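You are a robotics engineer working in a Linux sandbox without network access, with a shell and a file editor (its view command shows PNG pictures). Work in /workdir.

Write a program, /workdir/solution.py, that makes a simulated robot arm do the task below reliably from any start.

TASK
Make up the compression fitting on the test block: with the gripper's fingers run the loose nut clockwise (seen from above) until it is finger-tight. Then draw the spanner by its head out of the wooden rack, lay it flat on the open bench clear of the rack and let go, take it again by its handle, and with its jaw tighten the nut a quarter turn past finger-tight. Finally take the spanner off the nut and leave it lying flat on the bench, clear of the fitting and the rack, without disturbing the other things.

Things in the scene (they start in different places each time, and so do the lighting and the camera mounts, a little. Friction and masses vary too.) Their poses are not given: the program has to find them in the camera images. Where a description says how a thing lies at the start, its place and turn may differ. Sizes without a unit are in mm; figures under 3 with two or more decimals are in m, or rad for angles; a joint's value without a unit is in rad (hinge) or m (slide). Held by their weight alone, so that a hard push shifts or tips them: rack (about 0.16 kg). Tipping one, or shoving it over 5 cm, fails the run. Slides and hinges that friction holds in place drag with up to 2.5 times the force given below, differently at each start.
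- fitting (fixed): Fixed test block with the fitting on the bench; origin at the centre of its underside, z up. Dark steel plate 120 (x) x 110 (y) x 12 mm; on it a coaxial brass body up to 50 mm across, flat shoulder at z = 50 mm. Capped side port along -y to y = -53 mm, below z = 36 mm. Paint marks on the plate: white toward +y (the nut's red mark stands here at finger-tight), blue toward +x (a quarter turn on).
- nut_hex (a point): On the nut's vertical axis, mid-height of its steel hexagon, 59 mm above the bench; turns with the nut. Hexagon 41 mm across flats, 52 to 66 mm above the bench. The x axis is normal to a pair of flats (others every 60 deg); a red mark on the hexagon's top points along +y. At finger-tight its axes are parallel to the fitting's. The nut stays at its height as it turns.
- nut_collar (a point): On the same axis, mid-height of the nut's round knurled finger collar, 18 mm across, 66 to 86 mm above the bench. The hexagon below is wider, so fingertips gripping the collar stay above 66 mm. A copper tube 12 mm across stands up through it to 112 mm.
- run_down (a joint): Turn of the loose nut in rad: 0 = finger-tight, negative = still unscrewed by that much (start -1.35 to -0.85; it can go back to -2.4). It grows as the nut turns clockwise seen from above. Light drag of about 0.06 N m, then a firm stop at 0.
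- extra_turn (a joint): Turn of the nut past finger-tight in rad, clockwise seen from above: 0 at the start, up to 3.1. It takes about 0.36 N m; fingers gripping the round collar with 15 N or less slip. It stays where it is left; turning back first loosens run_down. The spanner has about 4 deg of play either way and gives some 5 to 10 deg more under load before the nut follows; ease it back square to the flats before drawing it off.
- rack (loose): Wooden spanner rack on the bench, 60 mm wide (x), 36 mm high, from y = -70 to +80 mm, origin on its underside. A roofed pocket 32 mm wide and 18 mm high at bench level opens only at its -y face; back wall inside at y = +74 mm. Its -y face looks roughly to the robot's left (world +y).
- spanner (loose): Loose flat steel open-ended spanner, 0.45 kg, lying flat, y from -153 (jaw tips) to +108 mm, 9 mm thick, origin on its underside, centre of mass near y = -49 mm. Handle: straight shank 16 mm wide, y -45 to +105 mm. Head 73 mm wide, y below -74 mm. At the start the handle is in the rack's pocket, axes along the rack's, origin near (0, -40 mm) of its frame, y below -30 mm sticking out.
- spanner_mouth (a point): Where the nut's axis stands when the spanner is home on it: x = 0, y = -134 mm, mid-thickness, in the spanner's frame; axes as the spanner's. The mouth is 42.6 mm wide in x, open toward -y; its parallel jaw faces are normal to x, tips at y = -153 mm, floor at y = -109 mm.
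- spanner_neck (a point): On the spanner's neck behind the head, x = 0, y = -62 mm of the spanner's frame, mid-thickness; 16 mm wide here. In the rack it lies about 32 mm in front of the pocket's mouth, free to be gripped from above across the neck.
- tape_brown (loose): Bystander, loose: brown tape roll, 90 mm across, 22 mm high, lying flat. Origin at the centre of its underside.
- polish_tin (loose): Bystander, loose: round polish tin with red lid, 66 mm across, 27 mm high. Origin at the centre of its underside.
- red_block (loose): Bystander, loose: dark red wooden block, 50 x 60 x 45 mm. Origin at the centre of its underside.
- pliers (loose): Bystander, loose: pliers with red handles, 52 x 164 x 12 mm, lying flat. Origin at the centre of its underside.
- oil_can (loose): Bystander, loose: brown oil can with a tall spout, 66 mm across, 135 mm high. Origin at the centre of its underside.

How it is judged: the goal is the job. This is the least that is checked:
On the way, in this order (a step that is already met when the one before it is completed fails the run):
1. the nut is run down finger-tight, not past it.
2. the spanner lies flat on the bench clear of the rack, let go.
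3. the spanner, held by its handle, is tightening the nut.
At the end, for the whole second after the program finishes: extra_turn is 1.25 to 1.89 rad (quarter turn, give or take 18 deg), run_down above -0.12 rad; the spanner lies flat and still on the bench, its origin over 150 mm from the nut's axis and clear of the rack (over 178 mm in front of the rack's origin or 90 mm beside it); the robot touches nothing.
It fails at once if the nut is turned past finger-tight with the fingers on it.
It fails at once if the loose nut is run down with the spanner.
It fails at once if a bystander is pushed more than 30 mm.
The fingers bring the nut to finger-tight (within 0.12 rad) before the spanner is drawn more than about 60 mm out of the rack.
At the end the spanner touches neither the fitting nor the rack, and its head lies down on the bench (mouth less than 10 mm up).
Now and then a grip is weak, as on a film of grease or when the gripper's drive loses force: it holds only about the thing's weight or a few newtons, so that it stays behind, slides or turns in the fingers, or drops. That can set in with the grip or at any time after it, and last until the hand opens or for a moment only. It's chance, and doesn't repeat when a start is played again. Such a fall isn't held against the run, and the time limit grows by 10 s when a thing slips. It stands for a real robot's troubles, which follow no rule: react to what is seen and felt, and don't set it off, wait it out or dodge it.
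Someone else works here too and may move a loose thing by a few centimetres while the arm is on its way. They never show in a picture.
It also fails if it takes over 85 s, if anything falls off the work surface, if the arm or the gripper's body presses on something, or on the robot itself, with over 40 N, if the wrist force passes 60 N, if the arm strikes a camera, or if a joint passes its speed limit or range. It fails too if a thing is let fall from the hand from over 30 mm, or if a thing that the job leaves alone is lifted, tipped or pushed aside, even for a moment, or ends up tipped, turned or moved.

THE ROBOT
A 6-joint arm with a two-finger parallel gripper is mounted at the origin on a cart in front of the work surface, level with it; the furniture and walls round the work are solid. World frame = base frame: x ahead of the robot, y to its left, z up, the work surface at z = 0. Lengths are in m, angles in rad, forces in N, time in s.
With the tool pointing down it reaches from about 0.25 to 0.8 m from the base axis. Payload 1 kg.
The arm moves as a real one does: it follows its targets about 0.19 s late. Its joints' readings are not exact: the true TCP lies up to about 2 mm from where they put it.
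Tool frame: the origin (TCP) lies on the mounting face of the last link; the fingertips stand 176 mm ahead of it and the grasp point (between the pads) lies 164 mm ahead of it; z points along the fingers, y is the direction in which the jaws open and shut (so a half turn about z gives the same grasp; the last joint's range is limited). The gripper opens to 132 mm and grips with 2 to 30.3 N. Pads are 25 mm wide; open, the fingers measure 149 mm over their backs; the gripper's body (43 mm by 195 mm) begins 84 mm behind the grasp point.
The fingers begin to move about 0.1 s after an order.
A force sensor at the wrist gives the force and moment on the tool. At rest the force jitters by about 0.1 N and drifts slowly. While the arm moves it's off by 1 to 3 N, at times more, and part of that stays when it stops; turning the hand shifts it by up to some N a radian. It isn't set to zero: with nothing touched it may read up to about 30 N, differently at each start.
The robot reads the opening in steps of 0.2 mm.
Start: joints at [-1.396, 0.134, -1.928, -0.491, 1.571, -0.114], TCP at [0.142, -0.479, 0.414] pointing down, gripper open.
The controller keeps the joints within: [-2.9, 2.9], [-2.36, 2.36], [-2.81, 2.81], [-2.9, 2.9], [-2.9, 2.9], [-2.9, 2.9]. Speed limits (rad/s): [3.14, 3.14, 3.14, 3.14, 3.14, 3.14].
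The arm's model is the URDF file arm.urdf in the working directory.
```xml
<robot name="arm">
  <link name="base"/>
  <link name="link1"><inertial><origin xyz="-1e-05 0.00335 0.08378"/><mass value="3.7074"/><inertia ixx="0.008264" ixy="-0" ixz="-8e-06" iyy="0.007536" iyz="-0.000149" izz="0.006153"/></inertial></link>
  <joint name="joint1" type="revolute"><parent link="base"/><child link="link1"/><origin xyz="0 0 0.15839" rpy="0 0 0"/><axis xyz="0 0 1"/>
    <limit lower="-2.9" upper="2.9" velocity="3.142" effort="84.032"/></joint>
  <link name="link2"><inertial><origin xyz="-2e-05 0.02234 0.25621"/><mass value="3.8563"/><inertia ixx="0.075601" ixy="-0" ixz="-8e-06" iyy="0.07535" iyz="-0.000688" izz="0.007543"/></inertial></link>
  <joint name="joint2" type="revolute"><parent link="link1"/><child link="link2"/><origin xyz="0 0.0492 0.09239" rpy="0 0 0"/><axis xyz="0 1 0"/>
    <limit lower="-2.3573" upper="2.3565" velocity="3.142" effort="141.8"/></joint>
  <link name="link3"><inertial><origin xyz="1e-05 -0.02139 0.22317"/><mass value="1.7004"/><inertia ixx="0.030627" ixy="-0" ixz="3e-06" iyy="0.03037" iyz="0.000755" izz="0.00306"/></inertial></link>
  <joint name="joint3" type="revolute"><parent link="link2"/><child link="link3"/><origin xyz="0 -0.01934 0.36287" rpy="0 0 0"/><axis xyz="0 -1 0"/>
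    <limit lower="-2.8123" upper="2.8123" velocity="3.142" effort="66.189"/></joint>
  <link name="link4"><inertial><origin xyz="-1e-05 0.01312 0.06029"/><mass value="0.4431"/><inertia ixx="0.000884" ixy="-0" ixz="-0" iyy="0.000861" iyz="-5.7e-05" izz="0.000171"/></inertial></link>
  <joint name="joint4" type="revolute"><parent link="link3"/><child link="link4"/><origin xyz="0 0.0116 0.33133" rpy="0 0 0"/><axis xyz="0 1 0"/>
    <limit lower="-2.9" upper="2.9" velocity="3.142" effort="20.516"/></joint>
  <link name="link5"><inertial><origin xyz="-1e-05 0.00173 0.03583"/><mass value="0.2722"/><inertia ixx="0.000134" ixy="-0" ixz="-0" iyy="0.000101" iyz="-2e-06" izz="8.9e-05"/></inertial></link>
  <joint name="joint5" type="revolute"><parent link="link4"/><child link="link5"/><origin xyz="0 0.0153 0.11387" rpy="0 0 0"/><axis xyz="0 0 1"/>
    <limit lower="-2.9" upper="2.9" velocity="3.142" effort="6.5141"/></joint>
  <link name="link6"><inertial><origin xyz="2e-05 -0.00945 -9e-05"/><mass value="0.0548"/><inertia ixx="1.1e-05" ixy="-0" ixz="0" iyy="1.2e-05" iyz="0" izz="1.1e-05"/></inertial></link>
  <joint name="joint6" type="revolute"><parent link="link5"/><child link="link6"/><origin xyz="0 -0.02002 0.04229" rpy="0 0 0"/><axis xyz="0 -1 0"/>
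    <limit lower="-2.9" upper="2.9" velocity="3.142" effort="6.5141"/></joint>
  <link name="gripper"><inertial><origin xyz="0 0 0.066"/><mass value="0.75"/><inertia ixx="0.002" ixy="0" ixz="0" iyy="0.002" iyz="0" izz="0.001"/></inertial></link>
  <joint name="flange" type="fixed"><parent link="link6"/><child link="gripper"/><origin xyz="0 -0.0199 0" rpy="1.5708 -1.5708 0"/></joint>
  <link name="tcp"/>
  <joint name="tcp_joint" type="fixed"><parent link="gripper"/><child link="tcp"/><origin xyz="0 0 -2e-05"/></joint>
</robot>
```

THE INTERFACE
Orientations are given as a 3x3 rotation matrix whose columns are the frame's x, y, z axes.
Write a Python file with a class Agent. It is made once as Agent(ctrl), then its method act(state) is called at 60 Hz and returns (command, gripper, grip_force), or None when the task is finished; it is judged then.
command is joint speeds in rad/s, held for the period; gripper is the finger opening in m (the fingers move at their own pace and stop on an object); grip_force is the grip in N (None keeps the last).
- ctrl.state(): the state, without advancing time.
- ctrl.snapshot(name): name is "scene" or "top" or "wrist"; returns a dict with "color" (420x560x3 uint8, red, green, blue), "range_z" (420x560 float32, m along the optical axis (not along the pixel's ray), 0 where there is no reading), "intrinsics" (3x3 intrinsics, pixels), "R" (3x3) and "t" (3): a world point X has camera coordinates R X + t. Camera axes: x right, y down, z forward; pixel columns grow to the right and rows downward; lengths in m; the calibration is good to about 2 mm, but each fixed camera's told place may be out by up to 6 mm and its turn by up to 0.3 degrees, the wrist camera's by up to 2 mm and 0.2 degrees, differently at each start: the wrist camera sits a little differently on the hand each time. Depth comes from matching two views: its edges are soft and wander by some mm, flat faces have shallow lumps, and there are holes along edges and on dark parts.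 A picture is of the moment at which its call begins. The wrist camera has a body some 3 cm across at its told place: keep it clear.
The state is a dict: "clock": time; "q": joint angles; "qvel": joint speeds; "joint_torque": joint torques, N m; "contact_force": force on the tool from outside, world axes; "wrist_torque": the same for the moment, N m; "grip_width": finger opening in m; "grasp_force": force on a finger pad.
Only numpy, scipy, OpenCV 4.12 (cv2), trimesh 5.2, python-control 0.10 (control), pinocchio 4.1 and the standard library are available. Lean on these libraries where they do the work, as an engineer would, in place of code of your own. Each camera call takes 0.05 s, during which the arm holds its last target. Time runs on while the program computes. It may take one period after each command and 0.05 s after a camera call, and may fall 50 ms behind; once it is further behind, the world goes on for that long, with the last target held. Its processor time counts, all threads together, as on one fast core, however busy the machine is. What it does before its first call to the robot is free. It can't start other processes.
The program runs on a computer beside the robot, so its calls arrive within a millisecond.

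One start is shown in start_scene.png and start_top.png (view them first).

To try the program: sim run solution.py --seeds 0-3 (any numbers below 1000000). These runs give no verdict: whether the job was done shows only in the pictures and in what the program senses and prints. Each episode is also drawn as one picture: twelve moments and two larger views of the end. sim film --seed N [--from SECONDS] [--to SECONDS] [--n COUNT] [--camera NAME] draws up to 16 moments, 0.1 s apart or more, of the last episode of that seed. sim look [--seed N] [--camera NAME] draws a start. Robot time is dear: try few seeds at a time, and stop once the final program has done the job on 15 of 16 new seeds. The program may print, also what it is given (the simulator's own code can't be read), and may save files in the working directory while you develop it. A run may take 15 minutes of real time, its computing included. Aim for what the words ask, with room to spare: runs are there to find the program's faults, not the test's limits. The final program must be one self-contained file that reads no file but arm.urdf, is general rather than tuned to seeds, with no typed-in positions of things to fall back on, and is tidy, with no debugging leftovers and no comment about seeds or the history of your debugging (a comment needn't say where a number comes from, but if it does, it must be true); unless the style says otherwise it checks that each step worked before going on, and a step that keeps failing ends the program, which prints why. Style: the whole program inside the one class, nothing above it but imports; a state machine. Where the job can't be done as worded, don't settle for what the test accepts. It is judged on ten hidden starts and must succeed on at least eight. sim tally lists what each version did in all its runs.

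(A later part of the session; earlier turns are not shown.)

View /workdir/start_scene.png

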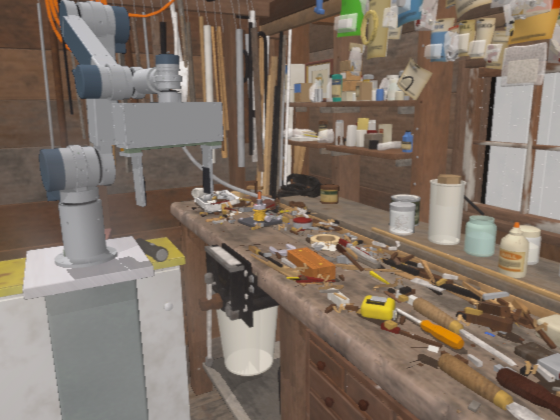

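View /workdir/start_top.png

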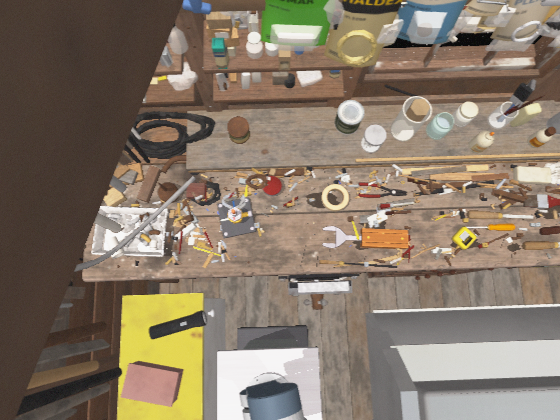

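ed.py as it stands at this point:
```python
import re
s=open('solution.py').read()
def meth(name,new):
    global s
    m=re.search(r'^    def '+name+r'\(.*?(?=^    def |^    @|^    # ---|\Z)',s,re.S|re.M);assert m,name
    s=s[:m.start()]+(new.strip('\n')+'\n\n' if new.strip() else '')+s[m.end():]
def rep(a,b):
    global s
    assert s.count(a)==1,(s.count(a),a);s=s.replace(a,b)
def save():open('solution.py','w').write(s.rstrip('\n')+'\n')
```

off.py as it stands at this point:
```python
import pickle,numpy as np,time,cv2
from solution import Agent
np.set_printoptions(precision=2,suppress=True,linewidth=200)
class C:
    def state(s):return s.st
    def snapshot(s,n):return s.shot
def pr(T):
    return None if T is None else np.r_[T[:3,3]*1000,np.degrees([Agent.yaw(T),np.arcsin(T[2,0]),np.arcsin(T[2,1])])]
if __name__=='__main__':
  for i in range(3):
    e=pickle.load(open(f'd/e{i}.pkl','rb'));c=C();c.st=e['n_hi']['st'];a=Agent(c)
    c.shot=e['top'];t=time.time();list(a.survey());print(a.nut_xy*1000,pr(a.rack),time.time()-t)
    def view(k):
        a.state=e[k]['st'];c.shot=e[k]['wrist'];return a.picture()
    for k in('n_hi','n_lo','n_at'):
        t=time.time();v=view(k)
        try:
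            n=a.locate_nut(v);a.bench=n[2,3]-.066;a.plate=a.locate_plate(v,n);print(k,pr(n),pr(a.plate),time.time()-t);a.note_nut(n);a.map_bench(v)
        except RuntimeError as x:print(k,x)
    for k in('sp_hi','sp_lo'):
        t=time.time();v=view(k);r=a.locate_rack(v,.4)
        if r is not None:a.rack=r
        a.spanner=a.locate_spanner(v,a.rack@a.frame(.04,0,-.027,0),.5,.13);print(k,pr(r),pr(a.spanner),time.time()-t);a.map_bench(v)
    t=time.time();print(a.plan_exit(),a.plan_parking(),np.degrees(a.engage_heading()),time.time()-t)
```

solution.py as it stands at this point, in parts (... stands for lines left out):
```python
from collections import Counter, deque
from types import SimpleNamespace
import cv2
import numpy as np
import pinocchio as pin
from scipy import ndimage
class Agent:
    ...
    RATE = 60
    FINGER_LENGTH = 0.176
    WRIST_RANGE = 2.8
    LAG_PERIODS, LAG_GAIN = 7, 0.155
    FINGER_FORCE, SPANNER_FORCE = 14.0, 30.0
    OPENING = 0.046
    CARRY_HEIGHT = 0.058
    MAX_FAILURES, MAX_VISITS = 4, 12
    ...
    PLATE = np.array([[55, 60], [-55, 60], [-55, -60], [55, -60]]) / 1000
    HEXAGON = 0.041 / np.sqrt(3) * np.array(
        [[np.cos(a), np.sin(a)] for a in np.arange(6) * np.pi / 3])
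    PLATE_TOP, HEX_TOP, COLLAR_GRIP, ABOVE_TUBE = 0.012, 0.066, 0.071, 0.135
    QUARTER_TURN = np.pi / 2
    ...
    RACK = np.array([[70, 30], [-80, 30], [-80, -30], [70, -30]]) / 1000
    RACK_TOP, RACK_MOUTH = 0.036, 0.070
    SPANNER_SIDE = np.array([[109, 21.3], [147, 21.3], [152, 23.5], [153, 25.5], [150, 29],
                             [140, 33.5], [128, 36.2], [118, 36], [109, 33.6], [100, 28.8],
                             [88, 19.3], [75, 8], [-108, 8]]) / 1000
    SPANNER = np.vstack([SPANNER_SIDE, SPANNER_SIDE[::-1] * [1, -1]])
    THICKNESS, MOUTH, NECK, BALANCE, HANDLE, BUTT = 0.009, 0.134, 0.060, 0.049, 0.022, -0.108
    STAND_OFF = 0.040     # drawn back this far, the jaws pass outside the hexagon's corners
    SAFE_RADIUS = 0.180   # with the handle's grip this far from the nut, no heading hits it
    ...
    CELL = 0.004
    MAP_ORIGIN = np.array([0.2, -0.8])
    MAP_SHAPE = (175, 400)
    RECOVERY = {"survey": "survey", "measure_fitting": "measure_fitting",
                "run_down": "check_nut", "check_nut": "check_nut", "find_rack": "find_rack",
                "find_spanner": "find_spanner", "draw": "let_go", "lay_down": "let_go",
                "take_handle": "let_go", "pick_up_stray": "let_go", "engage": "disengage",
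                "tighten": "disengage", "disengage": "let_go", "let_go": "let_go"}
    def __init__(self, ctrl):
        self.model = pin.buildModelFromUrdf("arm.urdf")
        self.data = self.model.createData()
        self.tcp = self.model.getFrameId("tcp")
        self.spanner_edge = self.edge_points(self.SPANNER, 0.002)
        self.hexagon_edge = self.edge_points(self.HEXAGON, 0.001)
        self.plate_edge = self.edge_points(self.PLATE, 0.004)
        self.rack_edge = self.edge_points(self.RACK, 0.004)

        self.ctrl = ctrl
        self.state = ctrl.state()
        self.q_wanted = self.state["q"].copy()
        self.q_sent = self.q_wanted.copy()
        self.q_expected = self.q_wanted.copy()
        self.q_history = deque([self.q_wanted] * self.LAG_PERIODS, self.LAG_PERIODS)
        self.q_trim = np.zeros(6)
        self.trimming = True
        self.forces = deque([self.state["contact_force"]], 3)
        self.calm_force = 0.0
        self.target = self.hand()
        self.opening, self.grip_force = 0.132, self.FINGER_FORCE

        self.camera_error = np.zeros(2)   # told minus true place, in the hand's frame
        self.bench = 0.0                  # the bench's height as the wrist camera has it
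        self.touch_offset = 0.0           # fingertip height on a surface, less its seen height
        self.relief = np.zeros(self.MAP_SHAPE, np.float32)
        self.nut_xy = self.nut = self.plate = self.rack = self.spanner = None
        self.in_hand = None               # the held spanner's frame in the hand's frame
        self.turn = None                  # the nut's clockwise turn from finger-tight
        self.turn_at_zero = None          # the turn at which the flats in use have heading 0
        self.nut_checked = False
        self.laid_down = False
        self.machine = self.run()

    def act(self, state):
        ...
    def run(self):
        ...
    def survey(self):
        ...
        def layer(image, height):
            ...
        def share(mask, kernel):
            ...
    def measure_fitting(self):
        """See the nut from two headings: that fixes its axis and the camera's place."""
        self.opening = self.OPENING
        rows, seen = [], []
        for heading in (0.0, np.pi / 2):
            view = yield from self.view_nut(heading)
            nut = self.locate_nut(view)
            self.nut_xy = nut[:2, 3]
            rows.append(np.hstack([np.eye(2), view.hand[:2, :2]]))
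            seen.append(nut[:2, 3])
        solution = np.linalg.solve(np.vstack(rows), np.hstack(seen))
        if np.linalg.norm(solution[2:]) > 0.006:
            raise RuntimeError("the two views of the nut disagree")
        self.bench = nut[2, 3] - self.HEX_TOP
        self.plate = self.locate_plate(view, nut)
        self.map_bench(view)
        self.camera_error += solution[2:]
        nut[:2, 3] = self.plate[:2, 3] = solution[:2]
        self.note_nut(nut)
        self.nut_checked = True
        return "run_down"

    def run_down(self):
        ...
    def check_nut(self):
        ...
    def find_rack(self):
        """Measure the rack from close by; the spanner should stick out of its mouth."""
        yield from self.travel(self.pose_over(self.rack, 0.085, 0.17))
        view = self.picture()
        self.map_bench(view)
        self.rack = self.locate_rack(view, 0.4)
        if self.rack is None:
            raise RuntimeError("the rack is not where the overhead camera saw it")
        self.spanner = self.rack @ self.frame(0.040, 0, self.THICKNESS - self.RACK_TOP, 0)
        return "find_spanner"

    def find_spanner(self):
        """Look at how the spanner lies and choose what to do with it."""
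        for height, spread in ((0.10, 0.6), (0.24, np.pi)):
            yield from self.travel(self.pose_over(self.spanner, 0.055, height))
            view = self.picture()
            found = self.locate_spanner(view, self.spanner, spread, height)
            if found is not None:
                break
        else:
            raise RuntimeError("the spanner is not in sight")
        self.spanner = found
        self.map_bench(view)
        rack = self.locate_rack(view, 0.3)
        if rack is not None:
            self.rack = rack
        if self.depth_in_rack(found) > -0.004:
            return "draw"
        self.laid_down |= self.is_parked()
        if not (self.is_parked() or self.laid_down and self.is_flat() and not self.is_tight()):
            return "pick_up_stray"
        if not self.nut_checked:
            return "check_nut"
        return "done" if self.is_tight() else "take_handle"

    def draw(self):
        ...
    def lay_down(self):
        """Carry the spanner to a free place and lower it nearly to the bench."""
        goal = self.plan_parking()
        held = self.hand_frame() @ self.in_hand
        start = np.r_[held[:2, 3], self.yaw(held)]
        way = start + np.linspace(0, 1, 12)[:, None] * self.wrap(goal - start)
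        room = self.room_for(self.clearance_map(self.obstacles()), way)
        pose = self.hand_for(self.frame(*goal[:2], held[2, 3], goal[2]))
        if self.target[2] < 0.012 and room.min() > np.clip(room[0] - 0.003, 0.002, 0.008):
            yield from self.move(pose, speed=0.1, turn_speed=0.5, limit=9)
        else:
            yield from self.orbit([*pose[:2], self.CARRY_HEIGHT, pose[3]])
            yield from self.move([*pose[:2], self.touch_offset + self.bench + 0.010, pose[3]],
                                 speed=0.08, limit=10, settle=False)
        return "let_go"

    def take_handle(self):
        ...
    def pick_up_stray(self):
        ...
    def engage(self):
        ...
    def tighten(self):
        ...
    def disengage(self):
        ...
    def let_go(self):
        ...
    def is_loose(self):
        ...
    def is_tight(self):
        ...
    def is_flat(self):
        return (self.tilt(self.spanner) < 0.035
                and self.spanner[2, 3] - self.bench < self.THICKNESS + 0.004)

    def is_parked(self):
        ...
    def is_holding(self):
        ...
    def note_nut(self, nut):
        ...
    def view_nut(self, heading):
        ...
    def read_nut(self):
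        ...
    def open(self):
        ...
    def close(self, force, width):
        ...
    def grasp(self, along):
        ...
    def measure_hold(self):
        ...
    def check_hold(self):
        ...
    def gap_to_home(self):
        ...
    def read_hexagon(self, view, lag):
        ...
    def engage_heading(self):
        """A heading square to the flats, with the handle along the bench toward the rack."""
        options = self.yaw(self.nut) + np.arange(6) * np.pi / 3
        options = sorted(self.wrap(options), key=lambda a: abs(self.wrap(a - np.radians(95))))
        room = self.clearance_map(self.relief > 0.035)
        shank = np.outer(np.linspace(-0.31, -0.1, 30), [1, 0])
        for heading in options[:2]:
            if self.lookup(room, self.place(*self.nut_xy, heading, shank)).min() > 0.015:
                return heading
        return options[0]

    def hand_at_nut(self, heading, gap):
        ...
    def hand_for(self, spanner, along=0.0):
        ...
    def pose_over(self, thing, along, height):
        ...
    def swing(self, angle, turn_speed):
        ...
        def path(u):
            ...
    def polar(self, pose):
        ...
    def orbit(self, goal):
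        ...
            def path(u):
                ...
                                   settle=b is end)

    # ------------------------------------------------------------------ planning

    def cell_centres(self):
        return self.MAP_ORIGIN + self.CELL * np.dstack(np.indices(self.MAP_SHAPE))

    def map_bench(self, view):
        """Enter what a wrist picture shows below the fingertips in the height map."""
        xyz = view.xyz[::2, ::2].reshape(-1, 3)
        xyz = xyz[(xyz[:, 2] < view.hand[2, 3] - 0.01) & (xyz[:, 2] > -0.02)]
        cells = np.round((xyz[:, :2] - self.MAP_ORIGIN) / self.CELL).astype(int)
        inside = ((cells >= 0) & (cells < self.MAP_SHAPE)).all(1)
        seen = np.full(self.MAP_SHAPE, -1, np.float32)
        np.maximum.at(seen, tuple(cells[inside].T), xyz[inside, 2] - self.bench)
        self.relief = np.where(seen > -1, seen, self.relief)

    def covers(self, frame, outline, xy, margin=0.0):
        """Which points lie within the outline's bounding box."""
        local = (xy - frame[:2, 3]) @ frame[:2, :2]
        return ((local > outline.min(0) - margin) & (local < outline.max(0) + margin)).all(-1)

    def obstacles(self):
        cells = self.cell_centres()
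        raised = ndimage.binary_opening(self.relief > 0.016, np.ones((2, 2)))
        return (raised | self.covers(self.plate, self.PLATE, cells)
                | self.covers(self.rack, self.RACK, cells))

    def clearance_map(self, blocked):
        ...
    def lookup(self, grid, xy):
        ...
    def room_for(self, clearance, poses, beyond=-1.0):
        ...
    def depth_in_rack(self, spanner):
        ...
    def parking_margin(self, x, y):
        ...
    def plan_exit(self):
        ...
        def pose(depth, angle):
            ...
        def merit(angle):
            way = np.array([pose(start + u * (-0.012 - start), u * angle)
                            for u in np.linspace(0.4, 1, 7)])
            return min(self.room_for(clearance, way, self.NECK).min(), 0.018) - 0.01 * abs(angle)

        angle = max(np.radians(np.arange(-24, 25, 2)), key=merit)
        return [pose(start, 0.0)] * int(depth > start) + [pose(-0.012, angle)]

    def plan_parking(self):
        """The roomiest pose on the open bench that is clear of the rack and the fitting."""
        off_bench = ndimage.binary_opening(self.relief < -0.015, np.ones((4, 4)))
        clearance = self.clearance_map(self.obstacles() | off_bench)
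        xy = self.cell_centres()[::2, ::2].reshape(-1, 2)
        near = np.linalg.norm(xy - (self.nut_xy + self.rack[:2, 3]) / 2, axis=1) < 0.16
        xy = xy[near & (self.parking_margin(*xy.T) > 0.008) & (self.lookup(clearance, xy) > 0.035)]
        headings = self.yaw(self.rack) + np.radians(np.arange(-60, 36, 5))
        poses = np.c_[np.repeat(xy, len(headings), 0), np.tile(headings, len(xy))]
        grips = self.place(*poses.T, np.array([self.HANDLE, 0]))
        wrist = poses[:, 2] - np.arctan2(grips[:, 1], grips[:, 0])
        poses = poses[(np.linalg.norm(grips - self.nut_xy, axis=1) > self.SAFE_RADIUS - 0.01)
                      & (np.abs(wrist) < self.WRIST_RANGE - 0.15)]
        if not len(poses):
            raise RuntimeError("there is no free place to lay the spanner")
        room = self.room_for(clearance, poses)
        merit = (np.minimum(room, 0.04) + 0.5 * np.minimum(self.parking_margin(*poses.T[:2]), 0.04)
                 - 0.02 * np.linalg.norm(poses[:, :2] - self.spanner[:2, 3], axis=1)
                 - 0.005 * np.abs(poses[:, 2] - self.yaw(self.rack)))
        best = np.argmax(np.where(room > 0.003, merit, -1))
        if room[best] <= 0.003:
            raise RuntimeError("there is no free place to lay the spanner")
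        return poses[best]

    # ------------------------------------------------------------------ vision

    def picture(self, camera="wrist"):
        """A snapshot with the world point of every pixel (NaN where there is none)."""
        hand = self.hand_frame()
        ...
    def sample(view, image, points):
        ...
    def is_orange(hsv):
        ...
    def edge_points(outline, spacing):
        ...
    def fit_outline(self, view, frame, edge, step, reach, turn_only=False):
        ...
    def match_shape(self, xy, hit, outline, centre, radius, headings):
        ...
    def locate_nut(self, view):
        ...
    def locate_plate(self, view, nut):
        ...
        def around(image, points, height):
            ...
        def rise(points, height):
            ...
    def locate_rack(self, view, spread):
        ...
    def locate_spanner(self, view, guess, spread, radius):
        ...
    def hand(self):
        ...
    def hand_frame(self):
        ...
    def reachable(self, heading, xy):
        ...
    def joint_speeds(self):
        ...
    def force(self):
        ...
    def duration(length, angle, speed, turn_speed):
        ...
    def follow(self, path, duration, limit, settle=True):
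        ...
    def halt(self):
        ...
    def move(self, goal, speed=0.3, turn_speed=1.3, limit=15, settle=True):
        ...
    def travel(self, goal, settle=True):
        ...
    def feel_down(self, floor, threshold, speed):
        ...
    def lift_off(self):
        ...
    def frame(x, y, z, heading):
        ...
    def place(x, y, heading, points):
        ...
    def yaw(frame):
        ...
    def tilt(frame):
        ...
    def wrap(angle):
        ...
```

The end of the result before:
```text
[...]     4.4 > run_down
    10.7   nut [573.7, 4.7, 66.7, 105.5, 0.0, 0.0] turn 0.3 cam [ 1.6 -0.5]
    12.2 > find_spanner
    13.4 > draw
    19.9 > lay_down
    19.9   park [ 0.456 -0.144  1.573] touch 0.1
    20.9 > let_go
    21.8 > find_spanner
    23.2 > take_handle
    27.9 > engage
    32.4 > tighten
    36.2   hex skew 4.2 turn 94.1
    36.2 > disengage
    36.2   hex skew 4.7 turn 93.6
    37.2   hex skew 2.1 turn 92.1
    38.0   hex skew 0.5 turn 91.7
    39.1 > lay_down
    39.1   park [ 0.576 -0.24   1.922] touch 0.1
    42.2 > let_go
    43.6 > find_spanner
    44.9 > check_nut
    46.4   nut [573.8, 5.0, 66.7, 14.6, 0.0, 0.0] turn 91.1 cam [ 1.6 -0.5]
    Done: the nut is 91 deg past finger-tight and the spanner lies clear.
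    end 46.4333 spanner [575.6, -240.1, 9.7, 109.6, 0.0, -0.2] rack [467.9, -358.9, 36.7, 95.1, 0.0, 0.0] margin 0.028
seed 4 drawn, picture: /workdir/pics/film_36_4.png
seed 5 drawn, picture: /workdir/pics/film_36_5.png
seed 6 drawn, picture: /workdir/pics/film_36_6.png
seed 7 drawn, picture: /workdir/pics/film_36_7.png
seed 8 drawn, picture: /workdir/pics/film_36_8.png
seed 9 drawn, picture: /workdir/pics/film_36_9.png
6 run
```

```bash
cd /workdir; cat > rl.py <<'E'
import pickle,sys,numpy as np,cv2
ims=[]
for t in sys.argv[1:]:
    r=pickle.load(open(f'L/{t}.pkl','rb'))['relief'][20:150,50:270][::-1,::-1]
    ims.append(cv2.resize(cv2.applyColorMap(np.clip((r+.02)/.06*255,0,255).astype('u1'),cv2.COLORMAP_TURBO),None,fx=4,fy=4,interpolation=0))
cv2.imwrite('o3.png',np.vstack([np.hstack(ims[i:i+2]) for i in range(0,len(ims),2)]))
E
python3 rl.py 2.4_2 1.1_3 7.7_5 3.7_12; python3 pl.py 1.1_3 24 42
```

View /workdir/o3.png

View /workdir/o.png

View /workdir/o2.png

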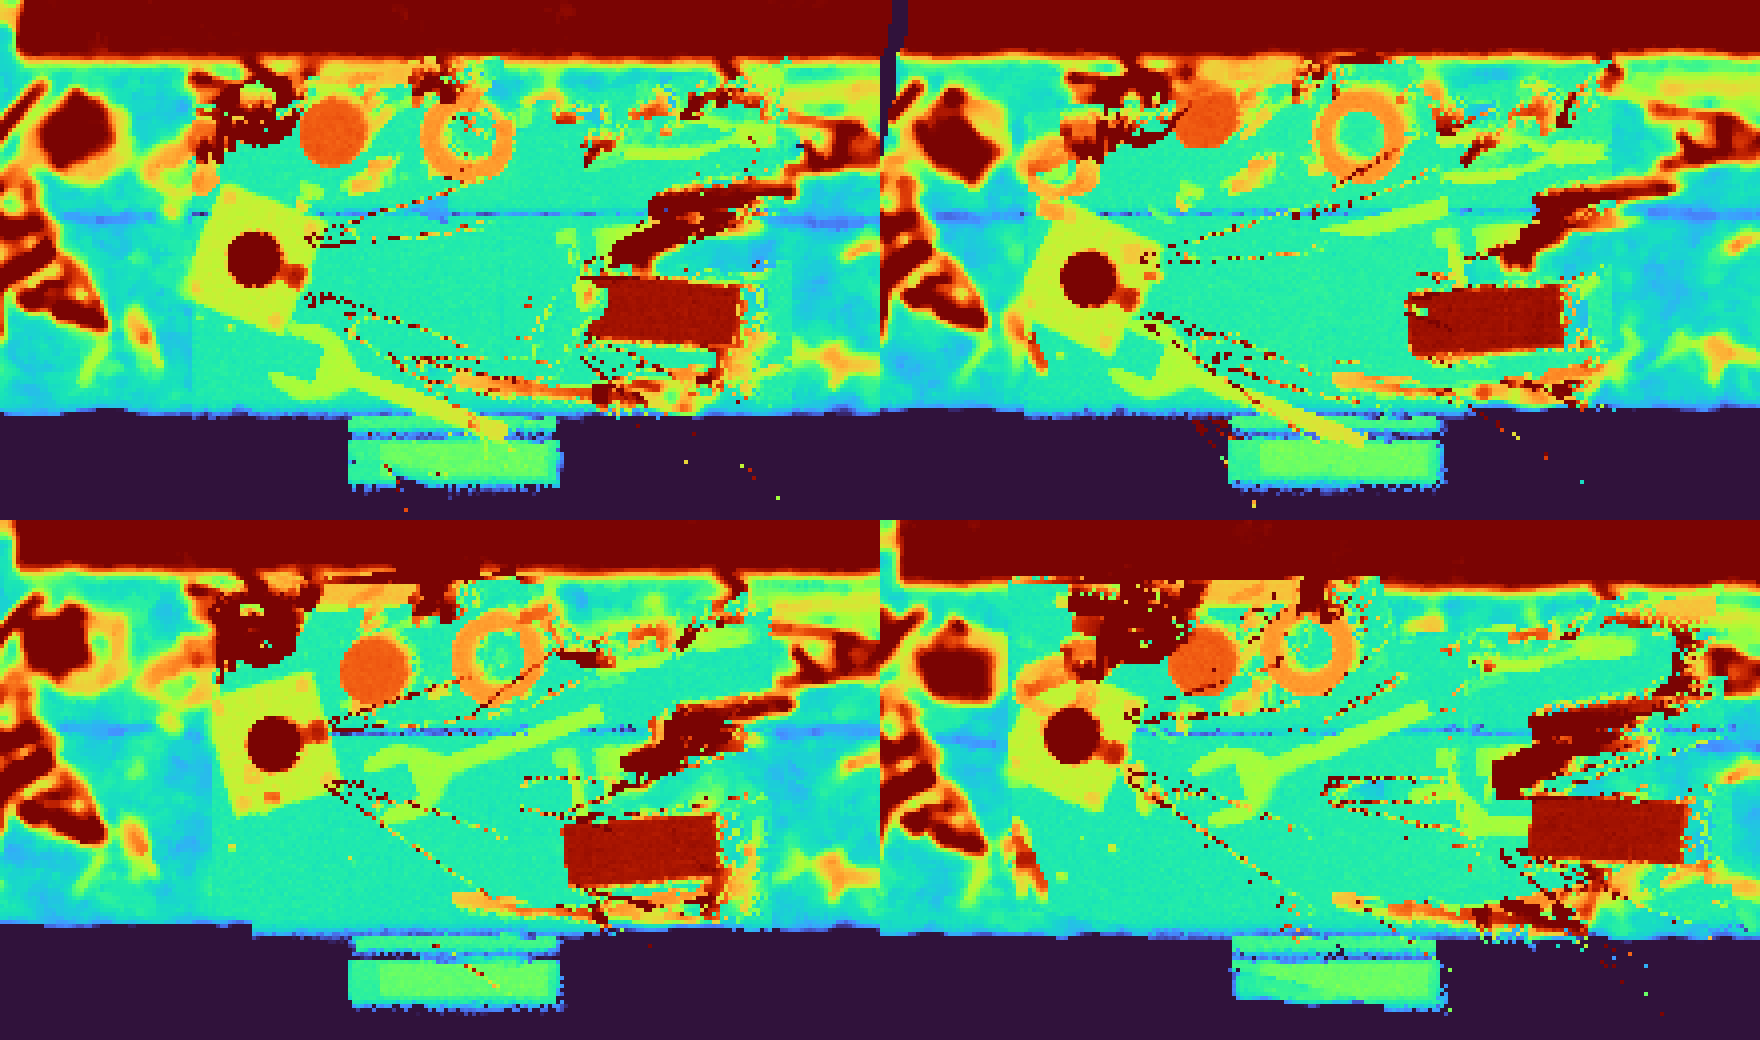

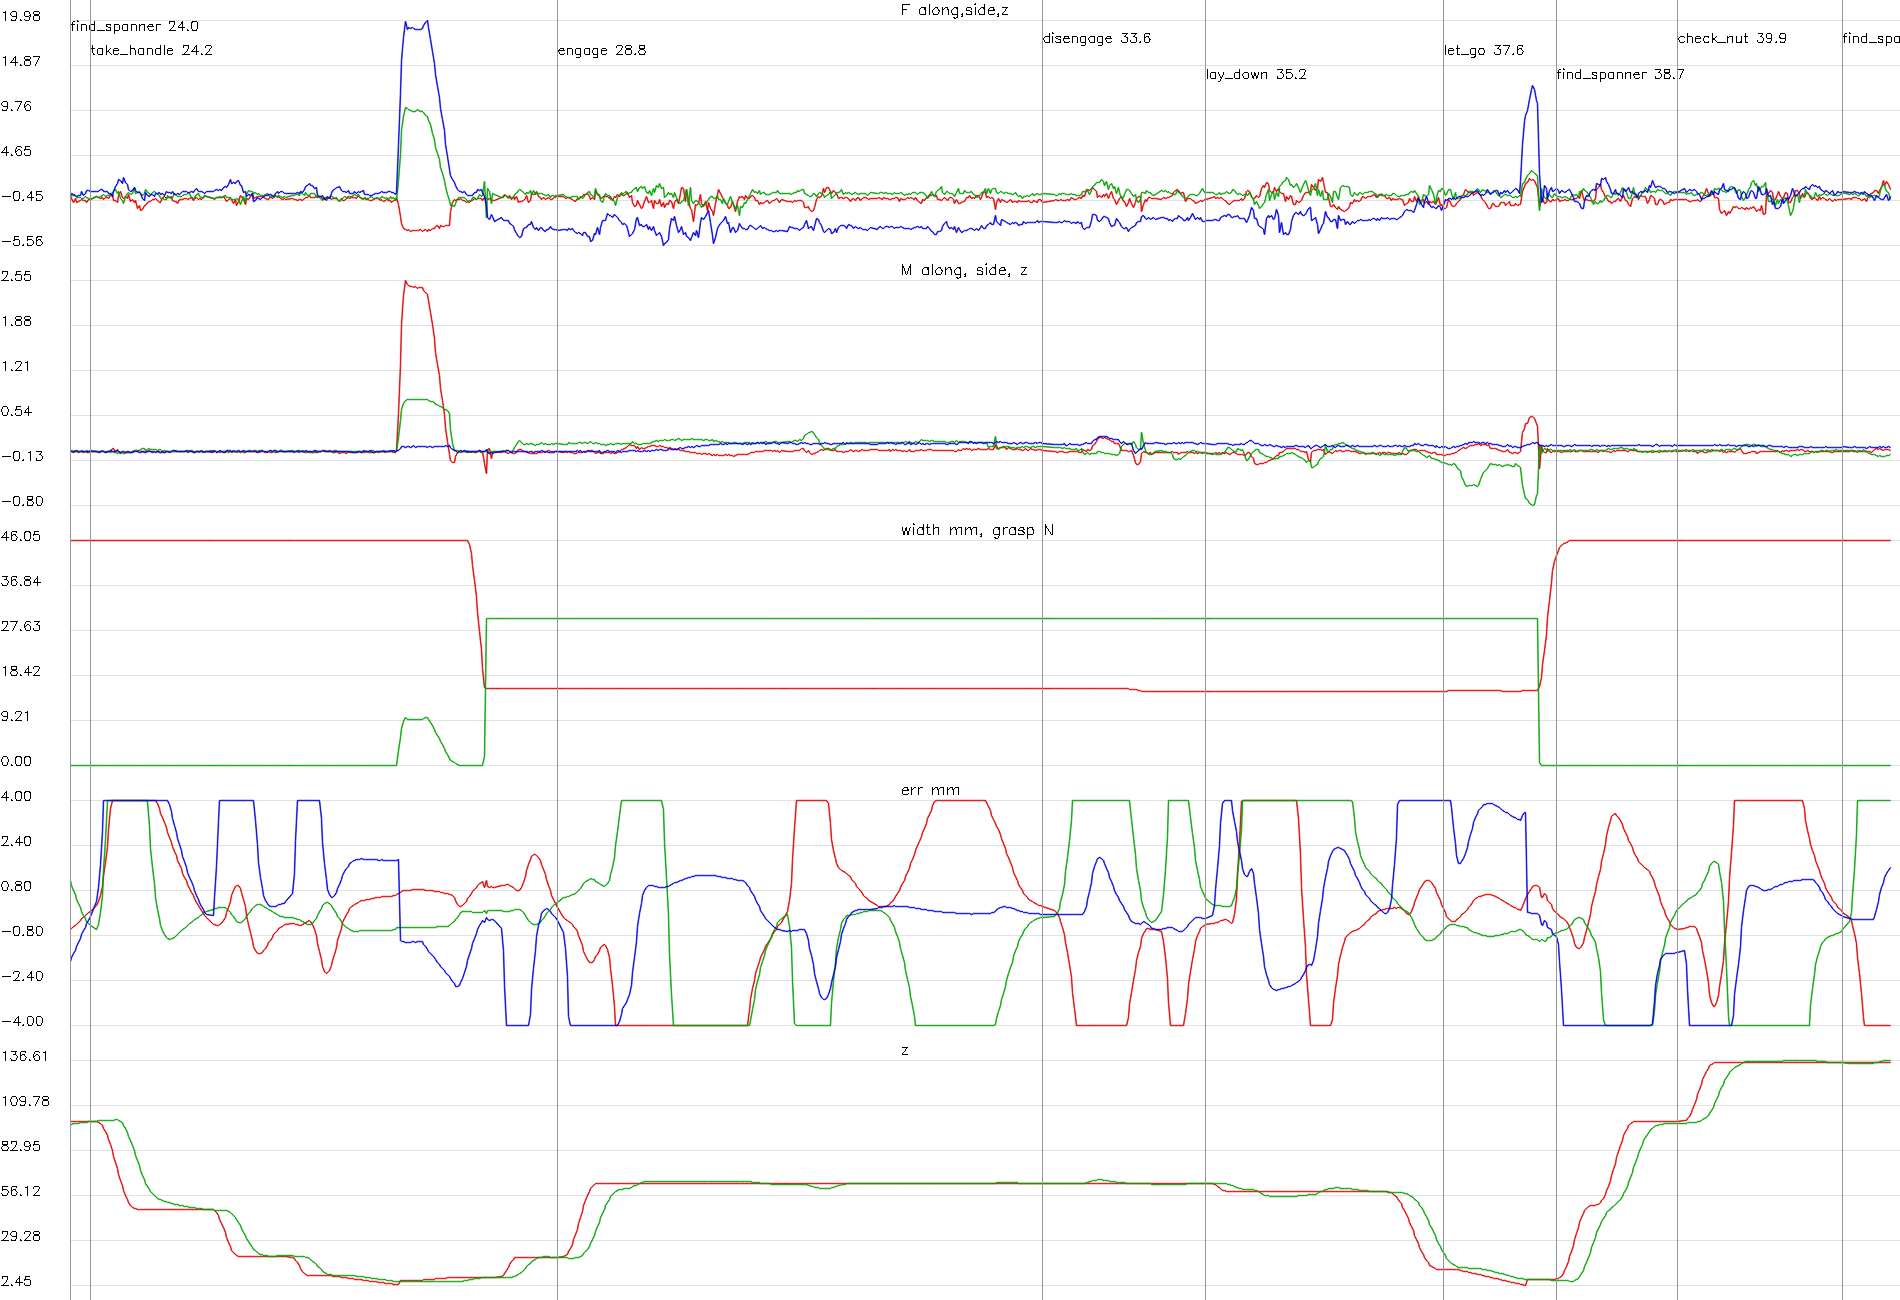

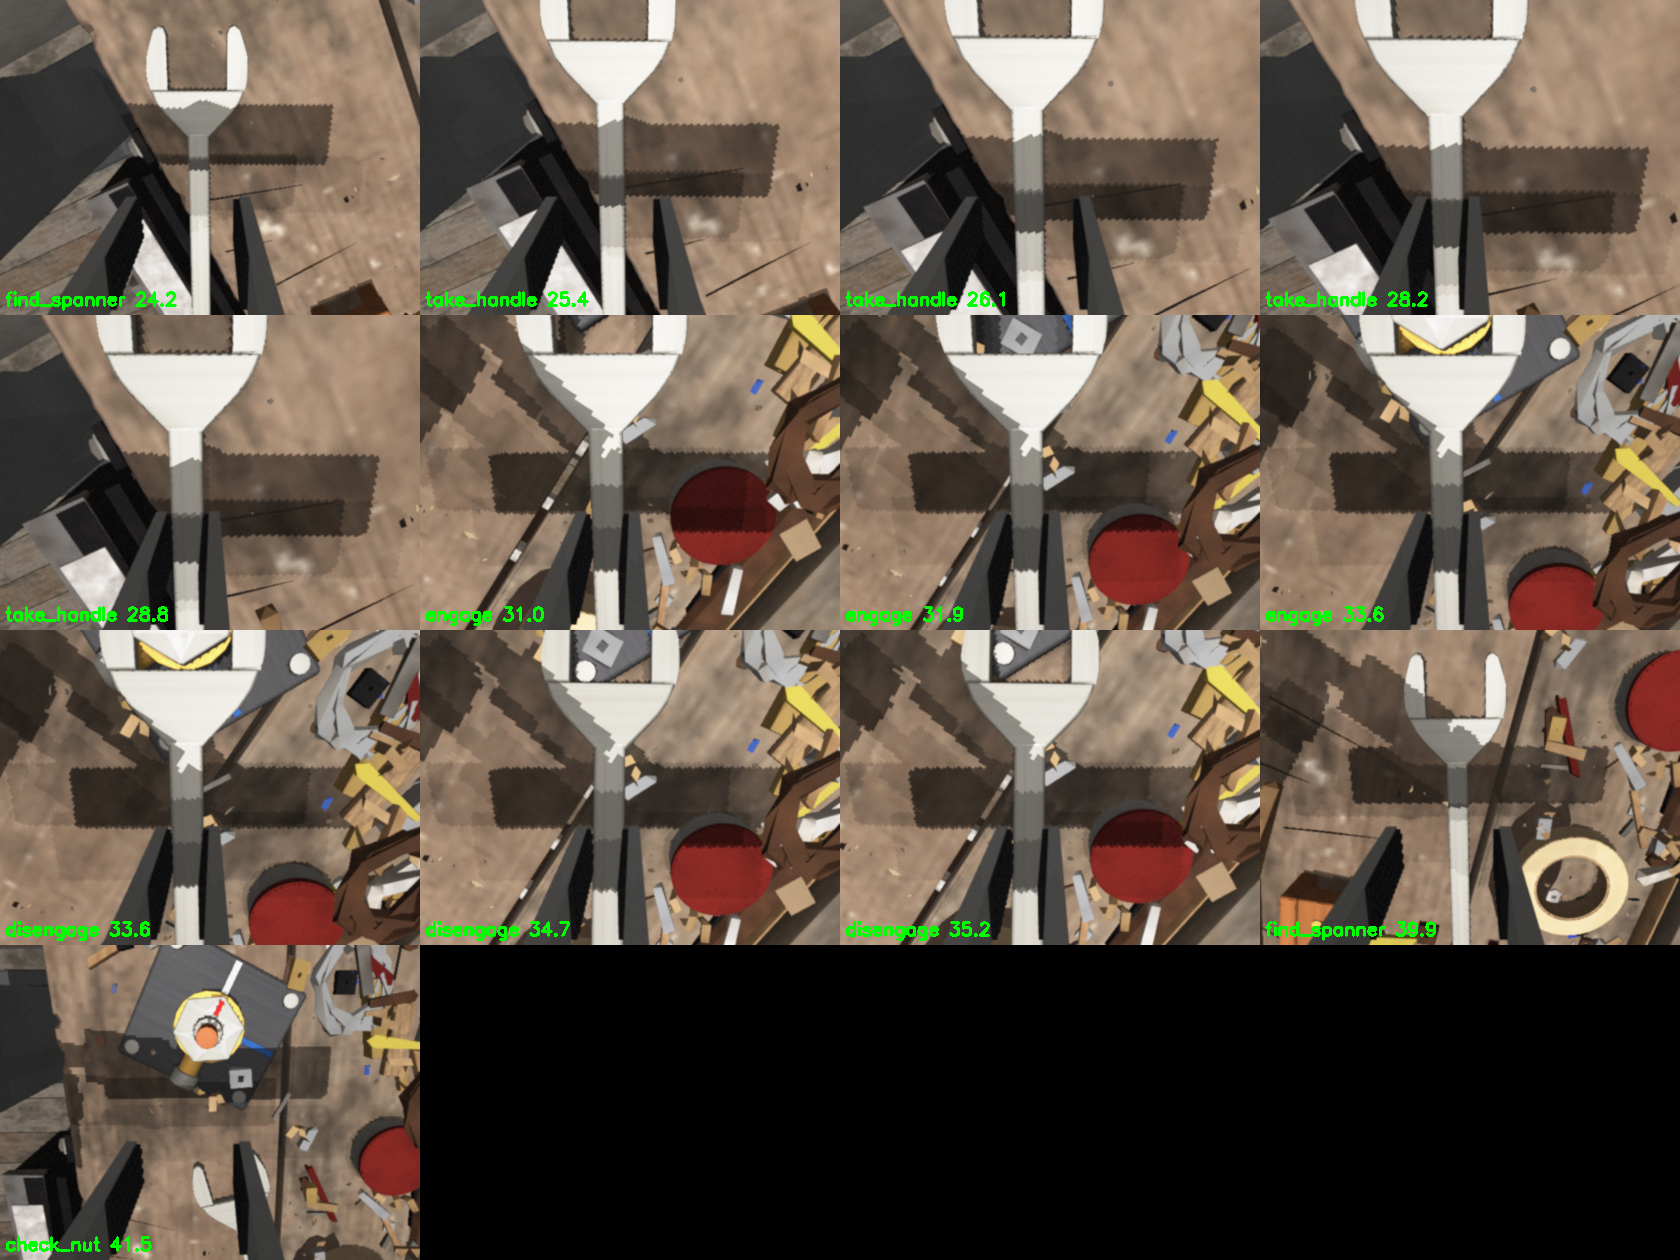

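```bash
cd /workdir; cat > e2.py <<'E'
from ed import *
meth('map_bench','''
    def map_bench(self, view):
        """Enter what a wrist picture shows in the height map, bar the fingers and the spanner."""
        fingers = np.uint8(view.xyz[..., 2] > view.hand[2, 3] - 0.005)
        usable = (cv2.dilate(fingers, np.ones((13, 13), np.uint8)) == 0) & (view.xyz[..., 2] > -0.02)
        xyz = view.xyz[::2, ::2][usable[::2, ::2]]
        height = xyz[:, 2] - self.bench
        if self.spanner is not None:
            height[self.covers(self.spanner, self.SPANNER, xyz[:, :2], 0.006)
                   & (height < self.THICKNESS + 0.003)] = 0
        cells = np.round((xyz[:, :2] - self.MAP_ORIGIN) / self.CELL).astype(int)
        inside = ((cells >= 0) & (cells < self.MAP_SHAPE)).all(1)
        seen = np.full(self.MAP_SHAPE, -1, np.float32)
        np.maximum.at(seen, tuple(cells[inside].T), height[inside])
        self.relief = np.where(seen > -1, seen, self.relief)
''')
meth('obstacles','''
    def obstacles(self, height=0.016):
        cells = self.cell_centres()
        raised = ndimage.binary_opening(self.relief > height, np.ones((2, 2)))
        return (raised | self.covers(self.plate, self.PLATE, cells)
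                | self.covers(self.rack, self.RACK, cells))

    def off_bench(self):
        """The drop beyond the bench's edge, and whatever juts out into it, such as a vise."""
        drop = ndimage.binary_opening(self.relief < -0.015, np.ones((4, 4)))
        return drop | ndimage.binary_closing(drop, np.ones((1, 75)))
''')
meth('plan_parking','''
    def plan_parking(self):
        """The roomiest pose on the open bench that is clear of the rack and the fitting."""
        clearance = self.clearance_map(self.obstacles() | self.off_bench())
        xy = self.cell_centres()[::2, ::2].reshape(-1, 2)
        near = np.linalg.norm(xy - (self.nut_xy + self.rack[:2, 3]) / 2, axis=1) < 0.16
        xy = xy[near & (self.parking_margin(*xy.T) > 0.008) & (self.lookup(clearance, xy) > 0.035)]
        headings = self.yaw(self.rack) + np.radians(np.arange(-60, 41, 5))
        poses = np.c_[np.repeat(xy, len(headings), 0), np.tile(headings, len(xy))]
        grips = self.place(*poses.T, np.array([self.HANDLE, 0]))
        wrist = poses[:, 2] - np.arctan2(grips[:, 1], grips[:, 0])
        room = self.room_for(clearance, poses)
        fits = ((np.linalg.norm(grips - self.nut_xy, axis=1) > self.SAFE_RADIUS - 0.01)
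                & (np.abs(wrist) < self.WRIST_RANGE - 0.15) & (room > 0.003))
        if not fits.any():
            raise RuntimeError("there is no free place to lay the spanner")
        poses, room = poses[fits], room[fits]
        litter = self.room_for(self.clearance_map(self.obstacles(0.006)), poses)
        merit = (np.minimum(room, 0.035) + 0.5 * np.minimum(litter, 0.02)
                 + 0.5 * np.minimum(self.parking_margin(*poses.T[:2]), 0.035)
                 - 0.02 * np.linalg.norm(poses[:, :2] - self.spanner[:2, 3], axis=1)
                 - 0.008 * np.abs(poses[:, 2] - self.yaw(self.rack)))
        return poses[merit.argmax()]
''')
rep('''        view = self.picture()
        self.map_bench(view)
        self.rack = self.locate_rack(view, 0.4)
        if self.rack is None:
            raise RuntimeError("the rack is not where the overhead camera saw it")
        self.spanner = self.rack @ self.frame(0.040, 0, self.THICKNESS - self.RACK_TOP, 0)
''','''        view = self.picture()
        rack = self.locate_rack(view, 0.5)
        if rack is None:
            raise RuntimeError("the rack is not where the overhead camera saw it")
        self.rack = rack
        self.spanner = rack @ self.frame(0.040, 0, self.THICKNESS - self.RACK_TOP, 0)
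        self.map_bench(view)
''')
rep("abs(self.wrap(a - np.radians(95)))","abs(self.wrap(a - np.pi / 2))")
rep("self.tilt(self.spanner) < 0.035\n                and self.spanner[2, 3] - self.bench < self.THICKNESS + 0.004","self.tilt(self.spanner) < 0.02\n                and self.spanner[2, 3] - self.bench < self.THICKNESS + 0.003")
save()
E
python3 e2.py; cat > rp.py <<'E'
import pickle,sys,glob,numpy as np,cv2,time
from off import *
ims=[]
for f in sorted(glob.glob('L/*.pkl'))[:12] if len(sys.argv)<2 else [f'L/{t}.pkl' for t in sys.argv[1:]]:
    d=pickle.load(open(f,'rb'));c=C();c.st=d['pics'][0]['st'];a=Agent(c);c.shot=d['pics'][0]['shot'];list(a.survey())
    P=d['pics']
    for i,p in enumerate(P[1:],1):
        if p['name']=='draw':break
        a.state=p['st'];c.shot=p['shot'];a.camera_error=p['mem']['camera_error'];v=a.picture()
        a.__dict__.update(P[i+1]['mem'])
        if i>1:a.map_bench(v)
    t=time.time();ex=a.plan_exit();a.spanner=a.frame(*ex[-1][:2],.01,ex[-1][2]);p=a.plan_parking();print(f,p,a.parking_margin(*p[:2]),time.time()-t)
    im=np.full(a.MAP_SHAPE+(3,),255,'u1');im[a.obstacles(.006)]=200;im[a.obstacles()]=90;im[a.off_bench()]=(80,0,0)
    im=cv2.resize(im,None,fx=3,fy=3,interpolation=0)
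    for q,col in((ex[-1],(0,160,0)),(p,(0,0,255))):
        cv2.polylines(im,[np.int32(((a.place(*q,a.SPANNER)-a.MAP_ORIGIN)/a.CELL+.5)[:,::-1]*3)],True,col)
    ims.append(im[90:420,150:750][::-1,::-1])
while len(ims)%3:ims.append(ims[0]*0)
cv2.imwrite('o3.png',np.vstack([np.hstack(ims[i:i+3]) for i in range(0,len(ims),3)]))
E
python3 rp.py
```

View /workdir/o3.png

```text
L/0.4_5.pkl [ 0.47 -0.18  1.51] 0.050444563881272386 0.0519254207611084
L/1.1_3.pkl [ 0.57 -0.2   1.82] 0.008719698160292888 0.03540372848510742
L/1.5_5.pkl [ 0.47 -0.28  1.55] 0.046305382101746895 0.06568241119384766
L/14.8_0.pkl [ 0.5  -0.2   1.49] 0.041459117899922154 0.04517030715942383
L/2.4_2.pkl [ 0.54 -0.18  2.19] 0.020701107888710324 0.036264657974243164
L/3.7_12.pkl [ 0.48 -0.22  1.51] 0.04134380812522054 0.06206369400024414
L/7.7_5.pkl [ 0.46 -0.15  1.66] 0.028431461801936675 0.03600287437438965
L/8.7_0.pkl [ 0.47 -0.27  1.54] 0.045820253786178405 0.05613350868225098
```

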